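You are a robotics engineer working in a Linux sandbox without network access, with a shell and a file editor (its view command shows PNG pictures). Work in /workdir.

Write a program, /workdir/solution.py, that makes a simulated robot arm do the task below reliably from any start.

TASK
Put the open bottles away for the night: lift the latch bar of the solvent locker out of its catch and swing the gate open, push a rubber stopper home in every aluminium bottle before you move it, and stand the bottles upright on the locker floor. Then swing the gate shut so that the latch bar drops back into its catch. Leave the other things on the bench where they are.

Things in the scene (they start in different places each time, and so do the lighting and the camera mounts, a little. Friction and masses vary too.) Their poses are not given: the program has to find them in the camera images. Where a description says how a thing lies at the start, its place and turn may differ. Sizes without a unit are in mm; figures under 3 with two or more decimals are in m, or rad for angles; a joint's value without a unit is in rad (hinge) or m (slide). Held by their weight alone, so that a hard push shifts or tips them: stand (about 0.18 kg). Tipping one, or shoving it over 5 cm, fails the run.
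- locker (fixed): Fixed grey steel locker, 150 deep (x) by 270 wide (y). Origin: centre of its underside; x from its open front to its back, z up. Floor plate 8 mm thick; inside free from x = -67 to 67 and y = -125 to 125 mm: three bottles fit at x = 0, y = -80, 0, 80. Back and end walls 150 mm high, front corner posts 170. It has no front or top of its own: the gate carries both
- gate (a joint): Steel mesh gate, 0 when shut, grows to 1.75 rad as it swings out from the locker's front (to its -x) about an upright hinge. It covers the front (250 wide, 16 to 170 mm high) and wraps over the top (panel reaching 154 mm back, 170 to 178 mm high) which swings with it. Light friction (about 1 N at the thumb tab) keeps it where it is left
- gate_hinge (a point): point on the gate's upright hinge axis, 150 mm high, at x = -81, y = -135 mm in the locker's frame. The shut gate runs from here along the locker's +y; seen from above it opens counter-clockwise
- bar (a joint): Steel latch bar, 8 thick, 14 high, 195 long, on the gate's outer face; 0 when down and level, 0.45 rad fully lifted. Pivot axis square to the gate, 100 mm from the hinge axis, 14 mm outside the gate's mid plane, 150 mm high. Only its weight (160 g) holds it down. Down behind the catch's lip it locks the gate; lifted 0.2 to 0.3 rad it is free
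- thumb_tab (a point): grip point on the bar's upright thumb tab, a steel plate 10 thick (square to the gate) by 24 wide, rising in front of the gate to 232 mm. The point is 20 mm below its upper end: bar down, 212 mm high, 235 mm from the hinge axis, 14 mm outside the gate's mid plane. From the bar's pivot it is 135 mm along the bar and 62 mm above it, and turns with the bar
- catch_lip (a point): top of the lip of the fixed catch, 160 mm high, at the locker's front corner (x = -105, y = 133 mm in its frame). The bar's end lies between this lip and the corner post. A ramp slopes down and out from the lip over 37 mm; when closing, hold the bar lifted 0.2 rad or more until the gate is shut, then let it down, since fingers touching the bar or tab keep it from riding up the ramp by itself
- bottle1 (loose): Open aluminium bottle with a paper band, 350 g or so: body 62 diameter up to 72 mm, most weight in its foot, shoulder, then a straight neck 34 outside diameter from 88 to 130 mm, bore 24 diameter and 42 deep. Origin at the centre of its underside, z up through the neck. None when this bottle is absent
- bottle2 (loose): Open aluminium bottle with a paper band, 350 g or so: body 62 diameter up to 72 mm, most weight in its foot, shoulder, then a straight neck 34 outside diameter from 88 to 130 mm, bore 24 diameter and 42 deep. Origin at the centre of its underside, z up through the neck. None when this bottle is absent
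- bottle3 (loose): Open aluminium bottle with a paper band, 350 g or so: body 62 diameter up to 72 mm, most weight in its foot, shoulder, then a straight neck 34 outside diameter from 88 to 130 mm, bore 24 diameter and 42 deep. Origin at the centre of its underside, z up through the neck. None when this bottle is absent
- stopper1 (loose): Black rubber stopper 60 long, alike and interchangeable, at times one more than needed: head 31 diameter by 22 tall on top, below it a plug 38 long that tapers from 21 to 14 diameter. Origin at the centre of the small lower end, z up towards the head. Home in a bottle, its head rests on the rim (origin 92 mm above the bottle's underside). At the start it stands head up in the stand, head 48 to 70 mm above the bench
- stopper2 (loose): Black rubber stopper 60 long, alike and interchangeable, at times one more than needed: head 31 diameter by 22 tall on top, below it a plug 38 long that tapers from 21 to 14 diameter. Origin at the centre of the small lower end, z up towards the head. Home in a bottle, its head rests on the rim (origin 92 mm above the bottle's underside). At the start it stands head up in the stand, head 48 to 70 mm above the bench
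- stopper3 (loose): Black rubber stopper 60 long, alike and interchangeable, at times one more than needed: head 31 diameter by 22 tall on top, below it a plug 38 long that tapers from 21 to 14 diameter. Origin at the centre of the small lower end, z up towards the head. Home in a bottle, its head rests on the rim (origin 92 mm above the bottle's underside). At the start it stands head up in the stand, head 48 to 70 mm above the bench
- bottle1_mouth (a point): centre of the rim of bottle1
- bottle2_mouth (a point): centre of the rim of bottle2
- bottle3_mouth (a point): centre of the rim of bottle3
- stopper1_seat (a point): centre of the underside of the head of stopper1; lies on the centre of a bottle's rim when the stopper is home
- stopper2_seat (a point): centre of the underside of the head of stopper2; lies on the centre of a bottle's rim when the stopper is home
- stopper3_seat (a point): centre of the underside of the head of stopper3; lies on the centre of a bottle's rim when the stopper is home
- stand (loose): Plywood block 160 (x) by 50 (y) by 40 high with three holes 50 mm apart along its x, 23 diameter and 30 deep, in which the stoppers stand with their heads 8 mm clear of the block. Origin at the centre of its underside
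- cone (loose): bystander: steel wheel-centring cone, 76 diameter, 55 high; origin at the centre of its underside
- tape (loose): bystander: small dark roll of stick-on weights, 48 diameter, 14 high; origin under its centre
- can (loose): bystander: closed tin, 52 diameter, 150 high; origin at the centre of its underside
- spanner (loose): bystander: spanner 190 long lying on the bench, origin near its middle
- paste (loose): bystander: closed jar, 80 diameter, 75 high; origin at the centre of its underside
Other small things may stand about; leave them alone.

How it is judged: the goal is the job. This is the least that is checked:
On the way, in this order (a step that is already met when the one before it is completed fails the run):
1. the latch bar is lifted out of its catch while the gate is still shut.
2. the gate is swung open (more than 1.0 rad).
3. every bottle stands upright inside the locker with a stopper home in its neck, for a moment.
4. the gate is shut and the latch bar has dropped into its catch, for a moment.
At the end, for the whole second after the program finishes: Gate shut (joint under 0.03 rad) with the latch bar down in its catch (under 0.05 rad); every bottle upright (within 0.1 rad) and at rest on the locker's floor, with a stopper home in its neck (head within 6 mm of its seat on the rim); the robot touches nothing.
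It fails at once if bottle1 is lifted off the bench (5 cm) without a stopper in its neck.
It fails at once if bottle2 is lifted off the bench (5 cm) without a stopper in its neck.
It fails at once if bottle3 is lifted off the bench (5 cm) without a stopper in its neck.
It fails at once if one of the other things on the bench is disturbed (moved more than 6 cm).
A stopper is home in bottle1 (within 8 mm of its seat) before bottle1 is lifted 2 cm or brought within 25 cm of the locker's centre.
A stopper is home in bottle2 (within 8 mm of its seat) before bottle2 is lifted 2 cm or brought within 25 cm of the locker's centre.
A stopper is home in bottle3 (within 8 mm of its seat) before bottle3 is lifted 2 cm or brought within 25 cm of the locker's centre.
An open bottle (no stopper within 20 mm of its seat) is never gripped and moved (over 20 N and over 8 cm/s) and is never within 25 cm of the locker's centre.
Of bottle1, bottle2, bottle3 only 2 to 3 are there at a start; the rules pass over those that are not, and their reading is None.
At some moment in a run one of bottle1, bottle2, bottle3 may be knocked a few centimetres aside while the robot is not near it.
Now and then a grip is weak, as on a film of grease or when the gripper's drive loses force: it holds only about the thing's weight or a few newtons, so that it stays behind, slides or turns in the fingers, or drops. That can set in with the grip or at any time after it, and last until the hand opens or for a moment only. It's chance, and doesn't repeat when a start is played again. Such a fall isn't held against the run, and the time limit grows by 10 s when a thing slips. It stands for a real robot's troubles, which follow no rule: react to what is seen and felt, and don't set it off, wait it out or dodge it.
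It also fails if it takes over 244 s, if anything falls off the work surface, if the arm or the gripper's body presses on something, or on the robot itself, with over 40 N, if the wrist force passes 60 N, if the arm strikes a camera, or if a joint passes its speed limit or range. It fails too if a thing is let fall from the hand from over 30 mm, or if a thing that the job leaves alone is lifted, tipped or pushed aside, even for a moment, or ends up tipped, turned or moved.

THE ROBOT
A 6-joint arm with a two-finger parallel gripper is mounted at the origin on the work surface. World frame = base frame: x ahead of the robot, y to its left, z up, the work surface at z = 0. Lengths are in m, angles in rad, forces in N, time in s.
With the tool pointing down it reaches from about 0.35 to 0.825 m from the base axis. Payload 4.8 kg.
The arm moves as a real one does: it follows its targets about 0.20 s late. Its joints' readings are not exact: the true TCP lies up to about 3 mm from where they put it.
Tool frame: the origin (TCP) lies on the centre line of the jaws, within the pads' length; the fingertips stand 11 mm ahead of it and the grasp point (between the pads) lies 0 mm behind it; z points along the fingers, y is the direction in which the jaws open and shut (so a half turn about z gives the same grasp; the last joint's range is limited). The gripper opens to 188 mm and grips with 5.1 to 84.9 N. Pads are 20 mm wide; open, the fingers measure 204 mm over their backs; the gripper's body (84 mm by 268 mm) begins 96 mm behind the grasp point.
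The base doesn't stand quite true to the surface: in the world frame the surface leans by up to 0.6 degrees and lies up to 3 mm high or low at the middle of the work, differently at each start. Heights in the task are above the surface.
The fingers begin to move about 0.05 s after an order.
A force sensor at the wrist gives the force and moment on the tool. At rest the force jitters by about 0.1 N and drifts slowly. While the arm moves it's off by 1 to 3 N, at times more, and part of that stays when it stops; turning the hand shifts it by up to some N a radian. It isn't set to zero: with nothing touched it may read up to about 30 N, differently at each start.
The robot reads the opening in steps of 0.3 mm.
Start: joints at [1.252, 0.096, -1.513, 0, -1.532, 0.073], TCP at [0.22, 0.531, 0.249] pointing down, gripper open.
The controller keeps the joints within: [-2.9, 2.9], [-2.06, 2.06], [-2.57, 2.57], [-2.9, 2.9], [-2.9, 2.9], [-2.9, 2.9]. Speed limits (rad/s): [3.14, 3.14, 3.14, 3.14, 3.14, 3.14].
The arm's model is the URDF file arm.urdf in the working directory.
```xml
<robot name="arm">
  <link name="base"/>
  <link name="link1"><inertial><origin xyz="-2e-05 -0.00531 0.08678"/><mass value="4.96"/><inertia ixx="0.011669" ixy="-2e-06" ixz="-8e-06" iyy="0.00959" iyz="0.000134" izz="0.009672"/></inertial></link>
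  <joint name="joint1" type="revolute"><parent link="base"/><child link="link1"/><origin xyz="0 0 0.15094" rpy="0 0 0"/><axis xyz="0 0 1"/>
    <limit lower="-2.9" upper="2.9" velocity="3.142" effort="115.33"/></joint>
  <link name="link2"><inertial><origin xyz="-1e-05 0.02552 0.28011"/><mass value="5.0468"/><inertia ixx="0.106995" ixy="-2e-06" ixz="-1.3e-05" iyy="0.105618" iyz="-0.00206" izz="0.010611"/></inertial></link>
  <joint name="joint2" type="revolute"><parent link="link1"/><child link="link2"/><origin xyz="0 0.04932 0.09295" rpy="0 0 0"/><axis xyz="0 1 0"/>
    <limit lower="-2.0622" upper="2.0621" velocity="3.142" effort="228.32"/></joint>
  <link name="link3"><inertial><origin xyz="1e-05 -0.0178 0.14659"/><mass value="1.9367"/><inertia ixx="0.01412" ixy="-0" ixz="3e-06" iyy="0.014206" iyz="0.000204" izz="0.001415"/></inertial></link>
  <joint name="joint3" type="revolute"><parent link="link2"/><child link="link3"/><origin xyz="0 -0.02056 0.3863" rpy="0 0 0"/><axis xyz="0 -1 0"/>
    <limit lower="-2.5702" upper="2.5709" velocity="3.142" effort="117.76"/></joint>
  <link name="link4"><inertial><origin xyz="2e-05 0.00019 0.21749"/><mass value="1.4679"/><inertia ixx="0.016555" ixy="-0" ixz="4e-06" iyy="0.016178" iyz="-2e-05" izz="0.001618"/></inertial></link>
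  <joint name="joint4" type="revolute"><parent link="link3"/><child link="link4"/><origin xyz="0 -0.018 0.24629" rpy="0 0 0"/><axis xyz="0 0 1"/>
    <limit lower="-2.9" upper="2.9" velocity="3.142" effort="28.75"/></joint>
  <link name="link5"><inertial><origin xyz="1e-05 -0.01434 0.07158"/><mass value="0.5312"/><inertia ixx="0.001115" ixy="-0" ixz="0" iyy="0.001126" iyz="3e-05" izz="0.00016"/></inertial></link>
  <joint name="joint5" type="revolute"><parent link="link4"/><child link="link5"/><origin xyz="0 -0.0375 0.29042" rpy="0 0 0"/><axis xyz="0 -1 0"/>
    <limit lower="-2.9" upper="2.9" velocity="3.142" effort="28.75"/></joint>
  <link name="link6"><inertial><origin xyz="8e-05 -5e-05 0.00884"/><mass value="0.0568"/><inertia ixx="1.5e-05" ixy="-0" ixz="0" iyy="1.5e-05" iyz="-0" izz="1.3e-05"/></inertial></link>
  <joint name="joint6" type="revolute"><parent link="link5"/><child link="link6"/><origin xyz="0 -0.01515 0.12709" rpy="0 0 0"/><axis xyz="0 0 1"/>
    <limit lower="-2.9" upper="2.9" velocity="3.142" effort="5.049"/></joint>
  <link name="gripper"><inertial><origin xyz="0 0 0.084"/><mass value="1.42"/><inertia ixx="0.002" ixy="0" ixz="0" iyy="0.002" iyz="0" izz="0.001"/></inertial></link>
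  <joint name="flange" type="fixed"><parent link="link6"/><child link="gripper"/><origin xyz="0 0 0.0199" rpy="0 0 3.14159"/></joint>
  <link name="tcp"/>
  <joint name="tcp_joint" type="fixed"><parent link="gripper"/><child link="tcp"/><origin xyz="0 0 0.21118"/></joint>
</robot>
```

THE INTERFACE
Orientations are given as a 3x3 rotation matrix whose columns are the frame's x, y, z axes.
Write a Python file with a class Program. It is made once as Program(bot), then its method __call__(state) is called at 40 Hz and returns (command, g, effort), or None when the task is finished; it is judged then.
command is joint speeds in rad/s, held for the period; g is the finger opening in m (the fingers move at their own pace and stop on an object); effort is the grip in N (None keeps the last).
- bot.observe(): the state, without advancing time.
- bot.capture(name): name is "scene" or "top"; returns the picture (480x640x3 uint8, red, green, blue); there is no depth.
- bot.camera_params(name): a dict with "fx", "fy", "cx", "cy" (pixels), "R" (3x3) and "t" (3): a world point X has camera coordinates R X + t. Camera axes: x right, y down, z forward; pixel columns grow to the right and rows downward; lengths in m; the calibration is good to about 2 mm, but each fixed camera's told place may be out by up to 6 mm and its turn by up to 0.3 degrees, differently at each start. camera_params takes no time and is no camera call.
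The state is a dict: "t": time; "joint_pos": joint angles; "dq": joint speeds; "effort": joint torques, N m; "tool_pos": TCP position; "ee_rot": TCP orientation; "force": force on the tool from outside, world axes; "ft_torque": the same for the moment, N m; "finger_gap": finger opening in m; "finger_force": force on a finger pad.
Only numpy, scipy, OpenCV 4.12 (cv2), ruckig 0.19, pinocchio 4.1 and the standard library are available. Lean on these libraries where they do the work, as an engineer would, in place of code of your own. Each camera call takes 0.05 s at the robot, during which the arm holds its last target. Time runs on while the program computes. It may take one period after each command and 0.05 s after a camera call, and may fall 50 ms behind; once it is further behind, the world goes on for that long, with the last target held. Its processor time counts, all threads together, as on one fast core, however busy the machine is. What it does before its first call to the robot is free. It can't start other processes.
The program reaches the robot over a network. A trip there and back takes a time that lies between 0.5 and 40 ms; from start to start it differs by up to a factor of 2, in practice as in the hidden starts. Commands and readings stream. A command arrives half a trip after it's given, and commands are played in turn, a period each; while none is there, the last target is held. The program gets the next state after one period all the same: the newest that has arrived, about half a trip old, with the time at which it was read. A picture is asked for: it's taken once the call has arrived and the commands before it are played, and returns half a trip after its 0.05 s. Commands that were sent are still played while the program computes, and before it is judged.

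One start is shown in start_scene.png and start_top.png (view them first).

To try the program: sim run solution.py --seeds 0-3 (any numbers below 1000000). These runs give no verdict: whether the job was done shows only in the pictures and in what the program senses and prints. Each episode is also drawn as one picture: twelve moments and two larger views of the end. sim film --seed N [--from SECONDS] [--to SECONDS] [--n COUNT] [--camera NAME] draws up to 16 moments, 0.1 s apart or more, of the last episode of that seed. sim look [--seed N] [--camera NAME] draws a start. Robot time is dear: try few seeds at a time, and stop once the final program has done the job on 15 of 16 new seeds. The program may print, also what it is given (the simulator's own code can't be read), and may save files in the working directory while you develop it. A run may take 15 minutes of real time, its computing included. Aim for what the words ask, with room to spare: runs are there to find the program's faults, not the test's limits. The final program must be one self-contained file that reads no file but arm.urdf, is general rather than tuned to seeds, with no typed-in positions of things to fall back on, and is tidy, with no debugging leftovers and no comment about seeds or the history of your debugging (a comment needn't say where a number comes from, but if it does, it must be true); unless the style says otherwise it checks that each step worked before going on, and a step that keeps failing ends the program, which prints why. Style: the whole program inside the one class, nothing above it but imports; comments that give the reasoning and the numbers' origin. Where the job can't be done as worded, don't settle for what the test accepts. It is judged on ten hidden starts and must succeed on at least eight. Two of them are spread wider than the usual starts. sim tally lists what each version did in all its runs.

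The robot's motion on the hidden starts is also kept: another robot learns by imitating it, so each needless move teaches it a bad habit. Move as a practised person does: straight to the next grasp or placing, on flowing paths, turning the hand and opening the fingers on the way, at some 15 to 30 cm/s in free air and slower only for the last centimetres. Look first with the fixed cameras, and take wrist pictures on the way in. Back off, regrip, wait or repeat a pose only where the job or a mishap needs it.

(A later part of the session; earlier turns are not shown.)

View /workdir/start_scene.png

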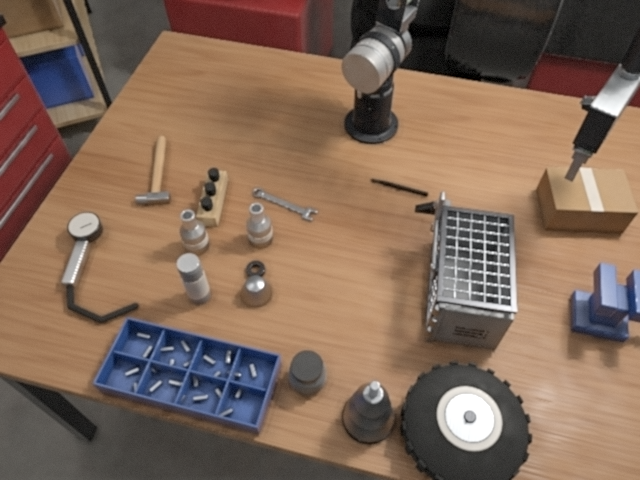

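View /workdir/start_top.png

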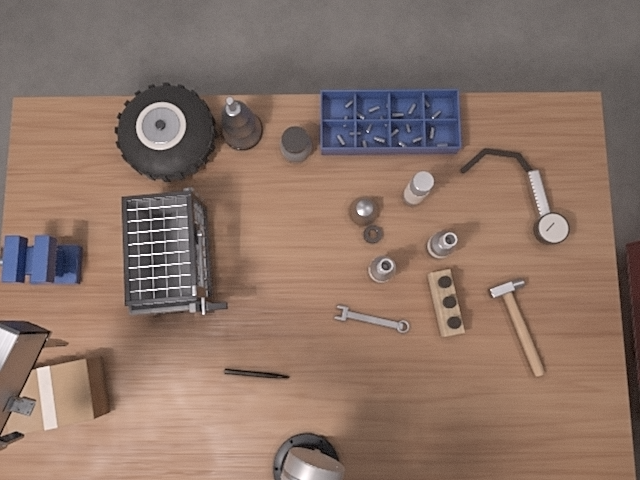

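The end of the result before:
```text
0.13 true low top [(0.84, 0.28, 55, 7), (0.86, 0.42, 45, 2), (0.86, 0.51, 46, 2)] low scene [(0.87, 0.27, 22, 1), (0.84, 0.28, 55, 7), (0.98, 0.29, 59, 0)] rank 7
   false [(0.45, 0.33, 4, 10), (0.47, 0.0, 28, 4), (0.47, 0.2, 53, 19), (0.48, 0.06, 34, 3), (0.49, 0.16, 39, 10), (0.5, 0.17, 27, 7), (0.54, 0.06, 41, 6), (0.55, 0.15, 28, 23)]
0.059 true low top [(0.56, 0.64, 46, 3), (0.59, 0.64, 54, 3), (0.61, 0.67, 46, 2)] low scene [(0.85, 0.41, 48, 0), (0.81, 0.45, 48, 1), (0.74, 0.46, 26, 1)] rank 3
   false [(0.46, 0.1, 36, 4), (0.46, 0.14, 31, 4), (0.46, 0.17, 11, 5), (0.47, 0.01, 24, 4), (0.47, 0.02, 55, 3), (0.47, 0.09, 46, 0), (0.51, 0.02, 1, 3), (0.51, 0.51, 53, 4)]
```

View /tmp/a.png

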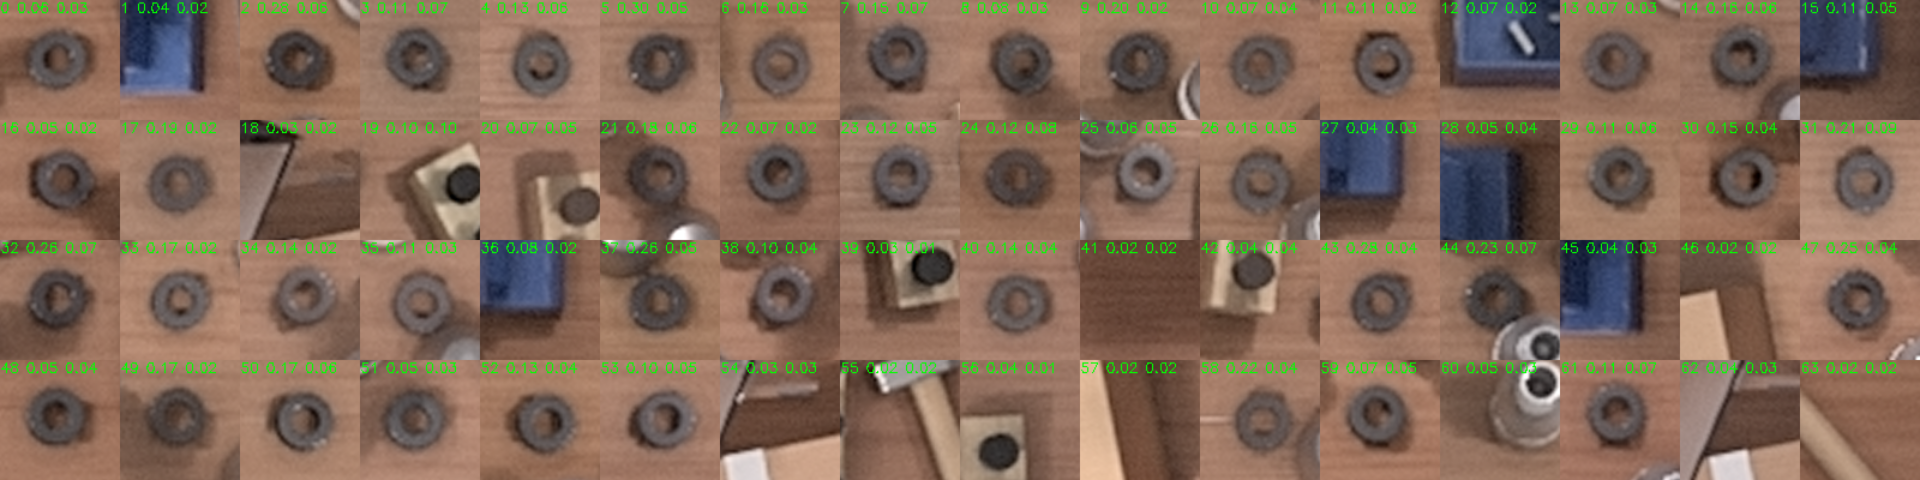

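```bash
cd /workdir && wc -l solution.py && sed -n 1,420p solution.py
```

```bash
cd /workdir && sed -n 420,820p solution.py
```

```bash
cd /workdir && sed -n 820,1300p solution.py; ls dev; sim tally
```

```text
1355 solution.py
from collections import deque
from types import SimpleNamespace

import cv2
import numpy as np
import pinocchio as pin
from scipy import ndimage, optimize, sparse, spatial
from scipy.spatial.transform import Rotation, Slerp


class Program:
    """Opens the locker, stoppers each bottle and stands it inside, and latches the gate.

    The job is a generator: its steps set the wanted hand pose and yield once per control
    period. A step that goes wrong raises Mishap and is tried again from what is then seen.
    Places are (x, y) in the world; heights are above the bench; lengths are in m.
    """

    class Mishap(Exception):
        """A step went wrong in a way that another try may mend."""

    class GiveUp(Exception):
        """The job cannot be finished."""

    PERIOD = 0.025
    TRIES = 4
    CAMERAS = ("top", "scene")
    UP = np.array([0.0, 0.0, 1.0])

    # The robot, from the task.
    START = np.array([1.252, 0.096, -1.513, 0.0, -1.532, 0.073])
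    JOINT_RANGE = np.array([2.9, 2.06, 2.57, 2.9, 2.9, 2.9])
    REACH = 0.825
    FINGERTIP = 0.011                  # ahead of the TCP
    BODY = (0.042, 0.134, 0.096)       # half width, half length, distance behind the TCP
    FLANGE = (0.080, 0.008)            # radius and height of the arm's foot, measured in pictures

    # Stoppers and bottles, from the task.
    HEAD_RADIUS, HEAD_HALF = 0.0155, 0.011
    PLUG = 0.038                       # the plug's length
    IN_STAND = 0.059                   # height of a head's centre in the stand
    RIM = 0.130
    BOTTLE_RADIUS = 0.031
    ROLL = 0.014                       # height of the roll of weights

    # The locker in its own frame, from the task.
    HINGE = np.array([-0.081, -0.135])
    TAB = (-0.014, 0.235)              # behind the gate's mid plane, and along it from the hinge
    FLOOR = 0.008
    # The gate's top panel and its 4 by 8 wires, measured in pictures averaged over many starts.
    LID = 0.176
    LID_CENTRE = np.array([-0.007, -0.008])
    LID_HALF = np.array([0.080, 0.125])
    WIRE_PITCH = np.array([0.030, 0.02657])

    # The part of the bench that is searched and mapped: all the arm reaches ahead of itself.
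    WORK, WORK_HALF, CELL = np.array([0.56, 0.0]), np.array([0.38, 0.66]), 0.004

    # Grips. One opening serves all: 8 mm a side at a neck, about twice the worst aiming error.
    OPENING = 0.050
    STOPPER_GRIP = 0.064               # fingertips stay 5 mm above the underside of the head
    NECK_GRIP = 0.106                  # low on the neck, so a sliding bottle lands still held
    TAB_GRIP = 0.054                   # above the bar's pivot: 8 mm deeper than the named point
    BAR_LIFT = 0.36                    # free from 0.3 rad, at its stop at 0.45
    CARRY_LIFT = 0.025                 # a bottle that slips from this height stays upright

    # Speeds, m/s. The arm lags 0.2 s and yields about 4 N/mm (measured), so a touch at
    # CREEP builds up some 12 N more before it stops.
    FREE, CARRY, SWING, NEAR, CREEP = 0.28, 0.20, 0.25, 0.045, 0.014
    ACCELERATION = 0.7
    LEVER = 0.2                        # metres of path that one radian of turn counts as

    def __init__(self, bot):
        cv2.setNumThreads(1)
        self.model = pin.buildModelFromUrdf("arm.urdf")
        self.data = self.model.createData()
        self.tcp = self.model.getFrameId("tcp")
        self.bot = bot
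        self.told = {name: bot.camera_params(name) for name in self.CAMERAS}
        self.cameras = dict(self.told)
        self.bench = np.zeros(3)       # level at WORK, and slopes along x and y
        self.q = self.pos = self.rot = self.state = None    # q, pos and rot are targets
        self.speed = 0.0               # at which the last path ended
        self.opening, self.grip = self.OPENING, 12.0
        self.wrenches = deque(maxlen=40)
        self.zero = None               # the wrist's reading when last it touched nothing
        self.held = None               # how a stopper is held, if one is
        self.bottles, self.stoppers, self.strays = [], [], []
        self.locker = self.locker_seen = self.clutter = self.first_top = None
        self.gate = 0.0
        self.doubt = None              # place of a mishap that has not been looked at yet
        self.steps = self.job()

    def __call__(self, state):
        self.state = state
        self.wrenches.append(np.r_[state["force"], state["ft_torque"]])
        if self.q is None:
            # The controller's target starts at the nominal pose; the joints hang a few
            # mrad off it until they first move.
            nominal = np.abs(state["joint_pos"] - self.START).max() < 0.02
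            self.q = self.START if nominal else state["joint_pos"]
            self.pos, self.rot = self.forward(self.q)
            self.zero = self.wrenches[0]
        try:
            next(self.steps)
        except StopIteration:
            print(f"Done: {len(self.bottles)} bottles are stoppered and locked away.")
            return None
        except self.GiveUp as why:
            print(f"Giving up: {why}")
            return None
        speeds = (self.inverse(self.pos, self.rot, self.q) - self.q) / self.PERIOD
        speeds /= max(1.0, np.abs(speeds).max() / 2.4)      # the limit is 3.14 rad/s
        self.q = self.q + speeds * self.PERIOD
        return speeds, self.opening, self.grip

    # ------------------------------------------------------------------ the job

    def job(self):
        self.survey()
        yield from self.persist("opening the gate", self.open_gate)
        yield from self.persist("filling the locker", self.fill_locker, len(self.bottles))
        yield from self.persist("shutting the gate", self.shut_gate)

    def persist(self, name, step, more_tries=0):
        """Runs a step until it works. Steps go on from where things stand."""
        for _ in range(self.TRIES + more_tries):
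            try:
                if self.doubt is not None:
                    yield from self.take_stock()
                return (yield from step())
            except self.Mishap as why:
                print(f"{self.state['t']:.1f} s, {name}: {why}")
        raise self.GiveUp(f"{name} keeps failing")

    def mishap(self, why, place=None):
        """A mishap after which things near a place, or the hand, may not be as they were."""
        self.doubt = np.array(self.state["tool_pos"][:2] if place is None else place)
        return self.Mishap(why)

    def open_gate(self):
        angle, in_the_way = self.plan_opening()
        for bottle in in_the_way:
            yield from self.move_bottle(bottle, self.parking_place)
        yield from self.grip_tab()
        self.glance(self.bottles)
        angle, in_the_way = self.plan_opening()
        if in_the_way:
            yield from self.release()
            raise self.Mishap("a bottle has got into the gate's way")
        yield from self.swing_gate(angle)

    def fill_locker(self):
        while waiting := [b for b in self.bottles if not (b.stoppered and self.inside(b))]:
            # Nearest first, so that each bottle clears the way for the next, or makes room
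            # around a fallen stopper that will be needed.
            needed = self.strays and sum(not b.stoppered for b in waiting) > len(self.stoppers)
            centre = self.strays[0].xy if needed else self.locker
            bottle = min(waiting, key=lambda b: (not b.stoppered, self.apart(b.xy, centre)))
            yield from self.move_bottle(bottle, self.locker_place)

    def shut_gate(self):
        yield from self.fill_locker()                       # only has work after a knock
        yield from self.grip_tab()
        if self.gate > 1.1:
            self.glance(self.bottles)
            if not all(map(self.inside, self.bottles)):
                yield from self.release()
                raise self.mishap("a bottle is not where it was put")
        # 3 mm past shut, which the arm's give turns into a light push on the gate's stop.
        yield from self.swing_gate(-0.012)
        yield from self.shift(0.07 * self.UP, self.FREE)
        yield from self.arrive()
        # With the gate shut and the hand away, nothing can keep the bar out of its catch.
        self.gate = self.gate_angle(self.look("scene"))
        if self.gate > 0.025:
            raise self.Mishap(f"the gate stands {self.gate:.2f} rad ajar")

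    def move_bottle(self, bottle, choose_place):
        if not bottle.stoppered:
            if self.held is None:
                yield from self.fetch_stopper(bottle) if self.stoppers else self.fetch_stray()
            yield from self.push_home(bottle)
        yield from self.grip_bottle(bottle)
        yield from self.carry(bottle, choose_place(bottle))

    # ------------------------------------------------------------------ the gate

    def tab_pose(self, gate, bar):
        """Hand pose that pinches the thumb tab's faces and leans with the bar."""
        along = 0.100 + 0.135 * np.cos(bar) - self.TAB_GRIP * np.sin(bar)
        height = 0.150 + 0.135 * np.sin(bar) + self.TAB_GRIP * np.cos(bar)
        # Of the two equal grasps, take the one that keeps joint 6 in range all through a swing.
        heading = self.locker[2] + np.pi / 2
        flip = np.cos(heading + 0.8 - np.arctan2(self.locker[1], self.locker[0])) < 0
        rot = self.hand(heading + gate + np.pi * flip, -bar if flip else bar)
        return self.above(self.on_gate((-0.014, along), gate), height), rot

    def grip_tab(self):
        yield from self.travel(*self.tab_pose(self.gate, 0.0))
        # Lightly: the tab can then slide in the pads by as much as the hinge is misjudged.
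        yield from self.close(12.0)
        # A latched gate cannot centre itself in the jaws, so the hand gives way to it.
        for _ in range(60):
            push = self.load(3)[:3] @ self.rot[:, 1]
            if abs(push) < 3.0:
                break
            self.locker[:2] += np.sign(push) * 0.008 * self.PERIOD * self.rot[:2, 1]
            self.pos = self.tab_pose(self.gate, 0.0)[0]
            yield
        if not 0.007 < self.state["finger_gap"] < 0.014:
            yield from self.release()
            raise self.mishap("the fingers missed the thumb tab")

    def swing_gate(self, goal):
        """Swings the gate by its tab, the bar held up while it is over the catch and its ramp."""
        angles = np.linspace(self.gate, goal, 30)
        lifts = np.interp(angles, (0.35, 1.0), (self.BAR_LIFT, 0.0))
        radii = np.array([0.235, 0.149])                    # of the tab about hinge and pivot
        corners = np.vstack([(self.gate, 0), np.c_[angles, lifts], (goal, 0)]) * radii
        joints = self.rounded(corners, 0.005) / radii
        points, rots = zip(*(self.tab_pose(*j) for j in joints))
        speeds = np.interp(joints[:, 0], (0.05, 0.4), (0.13, self.SWING))
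        trouble = None
        for _ in self.follow(np.array(points), Rotation.from_matrix(rots), speeds):
            if self.state["finger_gap"] < 0.006:
                trouble = "the tab slipped out of the fingers"
                break
            x, y = self.in_locker(self.state["tool_pos"]) - self.HINGE
            self.gate = max(0.0, np.arctan2(-x, y) - 0.014 / np.hypot(x, y))
            if np.linalg.norm(self.load(3)[:3]) > 25:
                trouble = "the gate is stuck"
                break
            yield
        yield from self.release()
        if trouble:
            raise self.mishap(trouble)

    def plan_opening(self):
        """How far to open the gate, and which bottles must be moved aside for that."""
        # Nothing that is to be left alone may be swept: the gate is 16 mm off the bench
        # and reaches 252 mm from the hinge, the bar 143 mm and 285 mm.
        cells = self.cell_place(np.argwhere(self.clutter > 0.015))
        x, y = (self.in_locker(cells) - self.HINGE).T
        bearing, radius = np.arctan2(-x, y), np.hypot(x, y)
        reach = np.where(self.read(self.clutter, cells) > 0.135, 0.295, 0.260)
        swept = (radius < reach) & (radius > 0.1) & (bearing > 1.0)
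        widest = np.min((bearing - 0.025 / radius)[swept], initial=1.70)
        # The task asks for more than 1 rad. From 1.35 rad on, a bottle fits between the top
        # panel and the catch; with less it has to be lifted in over the top.
        widest = max(widest, 1.08)
        choices = [(a, [b for b in self.bottles if self.in_gates_way(b.xy, a, 0.012 * b.stoppered)])
                   for a in np.linspace(min(1.35, widest), widest, 13)]
        return min(choices, key=lambda c: (len(c[1]), abs(c[0] - 1.5)))

    def in_gates_way(self, xy, angle, margin=0.0):
        """Whether a bottle here is swept, or left too near the panel or tab to be gripped."""
        x, y = self.in_locker(xy) - self.HINGE
        radius, bearing = np.hypot(x, y), np.arctan2(-x, y)
        swept = radius < 0.298 + margin and -0.5 < bearing < angle + (0.06 + margin) / radius
        return (swept or self.to_panel(xy, angle) < 0.048 + margin
                or self.apart(xy, self.on_gate(self.TAB, angle)) < 0.09 + margin)

    def to_panel(self, xy, angle):
        back, along = self.turn(-angle) @ (self.in_locker(xy) - self.HINGE)
        return np.hypot(max(-back, back - 0.154, 0), max(-along, along - 0.252, 0))

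    def parking_place(self, bottle):
        """A spot with room around it that the gate's swing leaves alone, as little out of
        the way to the locker's entrance as can be."""
        angle, _ = self.plan_opening()
        room = ndimage.distance_transform_edt(self.height_map(bottle) < 0.005) * self.CELL
        spots = self.cell_place(2 * np.argwhere(room[::2, ::2] > 0.05))
        way = self.apart(spots, bottle.xy) + self.apart(spots, self.from_locker((-0.3, 0.1)))
        for spot in spots[np.argsort(way)]:
            if (0.35 < np.hypot(*spot) < 0.75 and self.in_locker(spot)[0] < -0.2
                    and not self.in_gates_way(spot, angle, margin=0.025)):
                return spot
        raise self.GiveUp("there is no room to set a bottle out of the gate's way")

    # ------------------------------------------------------------------ stoppers

    def fetch_stopper(self, bottle):
        """Takes a stopper from the stand. `held` then has the hand's tilt that makes it hang
        plumb, and the way from the TCP to its tip in the hand's frame."""
        choices = []
        for k, xy in enumerate(self.stoppers):
            pos, heights = self.above(xy, self.STOPPER_GRIP), self.height_map(xy)
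            # Jaws across the row, give or take what the 19 mm between two heads allows.
            for turn in np.linspace(-0.75, 0.75, 7):
                rot = self.hand(self.handy(self.stand_heading + turn))
                choices.append((self.awkwardness(pos, rot, heights) + 0.3 * abs(turn)
                                + self.apart(xy, bottle.xy), k, pos, rot))
        _, k, pos, rot = min(choices, key=lambda c: c[0])
        yield from self.travel(pos, rot)
        yield from self.close(25.0, look_at=self.bottles)
        if not self.holds_stopper():
            yield from self.release()
            raise self.mishap("the fingers missed the stopper")
        del self.stoppers[k]
        tip = self.IN_STAND - self.HEAD_HALF - self.PLUG
        self.held = SimpleNamespace(tilt=0.0, tip=np.array([0, 0, self.STOPPER_GRIP - tip]))

    def fetch_stray(self):
        """Picks up a stopper that lies on the bench. Gripped with the hand leaning one way,
        it hangs plumb once the hand leans the other way."""
        self.opening = 0.042                                # it may lie close to something
        choices = []
        for k, stray in enumerate(self.strays):
            heights, pos = self.height_map(stray.xy), self.above(stray.xy, 0.020)
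            for tilt in (0.6, 0.45, 0.3, 0.15, 0.0):
                for way in (1, -1):
                    rot = self.hand(stray.heading + np.pi * (way < 0), way * tilt)
                    plumb = way * (tilt + stray.dip - np.pi / 2)
                    choices.append((self.awkwardness(pos, rot, heights) + abs(plumb),
                                    k, pos, rot, plumb))
        if not choices or min(c[0] for c in choices) > 10:
            raise self.GiveUp("no stopper is left that the hand can get at")
        _, k, pos, rot, plumb = min(choices, key=lambda c: c[0])
        yield from self.travel(pos, rot)
        yield from self.close(25.0)
        if not self.holds_stopper():
            yield from self.release()
            raise self.mishap("the fingers missed the lying stopper")
        stray = self.strays.pop(k)
        head, axis = self.lying_pose(stray.xy, stray.heading, stray.dip)
        tip = head + (self.HEAD_HALF + self.PLUG) * axis
        self.held = SimpleNamespace(tilt=plumb, tip=rot.T @ (tip - pos))

    def holds_stopper(self):
        return 0.026 < self.state["finger_gap"] < 0.035

    def check_stopper(self):
        if self.held is not None and not self.holds_stopper():
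            self.held, self.opening = None, self.OPENING
            raise self.mishap("the stopper slipped out of the fingers")

    def push_home(self, bottle):
        """Brings the held stopper over the bottle, aims it by sight and presses it in."""
        # The bore catches the tip within 5 mm. If it lands on the rim all the same, the
        # blame most likely lies along the camera's line of sight, which runs nearly along x.
        for feel in ((0, 0), (0, 0), (0.005, 0), (-0.005, 0), (0, 0.005), (0, -0.005)):
            aim = yield from self.aim_stopper(bottle)
            depth = yield from self.press_stopper(bottle, aim + feel)
            if depth > 0.012:
                break
            print(f"{self.state['t']:.1f} s: the stopper landed on the rim")
            yield from self.shift(0.025 * self.UP, self.FREE)
        else:
            raise self.GiveUp("the stopper does not go into the bottle")
        # The plug has shown where the bottle stands by the arm's own reckoning.
        bottle.felt = (self.pos + self.rot @ self.held.tip)[:2] - bottle.xy
        self.held = None
        yield from self.release()
        if abs(depth - self.PLUG) > 0.006:
            raise self.mishap(f"the stopper came to rest {depth * 1000:.0f} mm into the neck")
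        bottle.stoppered = True

    def aim_stopper(self, bottle):
        """Starts down to the bottle. The picture on the way shows tip and mouth together, so
        that errors of camera and arm drop out. Returns where to aim the tip."""
        def over_the_mouth():
            rot = self.insertion_turn(bottle)
            # The target runs 10 mm ahead of the arm, so the tip is 35 mm up for the picture.
            return self.above(bottle.xy, self.RIM + 0.025) - rot @ self.held.tip, rot

        picture, tcp = yield from self.come_over(bottle, over_the_mouth, self.NEAR)
        error = self.tip_error(picture, tcp + self.rot @ self.held.tip)
        # The jaws centre a stopper, so only along the pads can it sit off; the rest of the
        # error is the arm's against the camera.
        along_pads = self.turn(self.heading(self.rot))[:, 0]
        in_hand = (error @ along_pads) * along_pads
        self.held.tip = self.held.tip + self.rot.T @ np.append(in_hand, 0)
        return bottle.xy - (error - in_hand)

    def insertion_turn(self, bottle):
        """The hand's turn over the bottle: as it is, if that is clear and hides nothing."""
        seat, heights = self.above(bottle.xy, self.RIM - self.PLUG), self.height_map(bottle)

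        def cost(turn):
            rot = self.hand(self.heading(self.rot) + turn, self.held.tilt)
            pos = seat - rot @ self.held.tip
            q = self.inverse(pos + 0.07 * self.UP, rot, self.q, 12)
            return (self.awkwardness(pos, rot, heights)
                    + 3 * self.hidden("scene", seat + 0.075 * self.UP, q))

        return self.hand(self.heading(self.rot) + self.least_turn(cost, 12), self.held.tilt)

    @staticmethod
    def least_turn(cost, steps):
        """The best of the turns up to `steps` times 15 degrees either way; small ones are
        preferred, and tried first to save time."""
        best = (np.inf, 0.0)
        for turn in sorted(np.arange(-steps, steps + 1) * np.pi / 12, key=abs):
            if 0.5 * abs(turn) < best[0]:
                best = min(best, (0.5 * abs(turn) + cost(turn), turn))
        return best[1]

    def press_stopper(self, bottle, aim):
        """Goes on down until the stopper resists. Returns how far the tip got into the neck."""
        rim, to_tip = self.above(bottle.xy, self.RIM)[2], self.rot @ self.held.tip
        corners = np.array([(*aim, rim + 0.012), (*aim, rim - self.PLUG - 0.010)]) - to_tip
        points = self.rounded(np.vstack([self.pos, corners]), 0.003)
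        speeds = np.interp(self.still_to_go(points), (0.011, 0.017), (self.CREEP, self.NEAR))
        for _ in self.follow(points, self.rot, speeds):
            self.check_stopper()
            if self.load(3)[2] > 4.5:
                break
            yield
        depth = rim - (self.state["tool_pos"] + to_tip)[2]
        yield from self.ease_off()
        return depth

    def ease_off(self):
        """Lets the lagging arm complete its push and takes the pressure off again; else the
        hand would spring down as the fingers open."""
        self.pos = np.append(self.pos[:2], self.state["tool_pos"][2])
        yield from self.wait(0.2)
        for _ in range(12):
            if self.load(2)[2] < 4.0:
```

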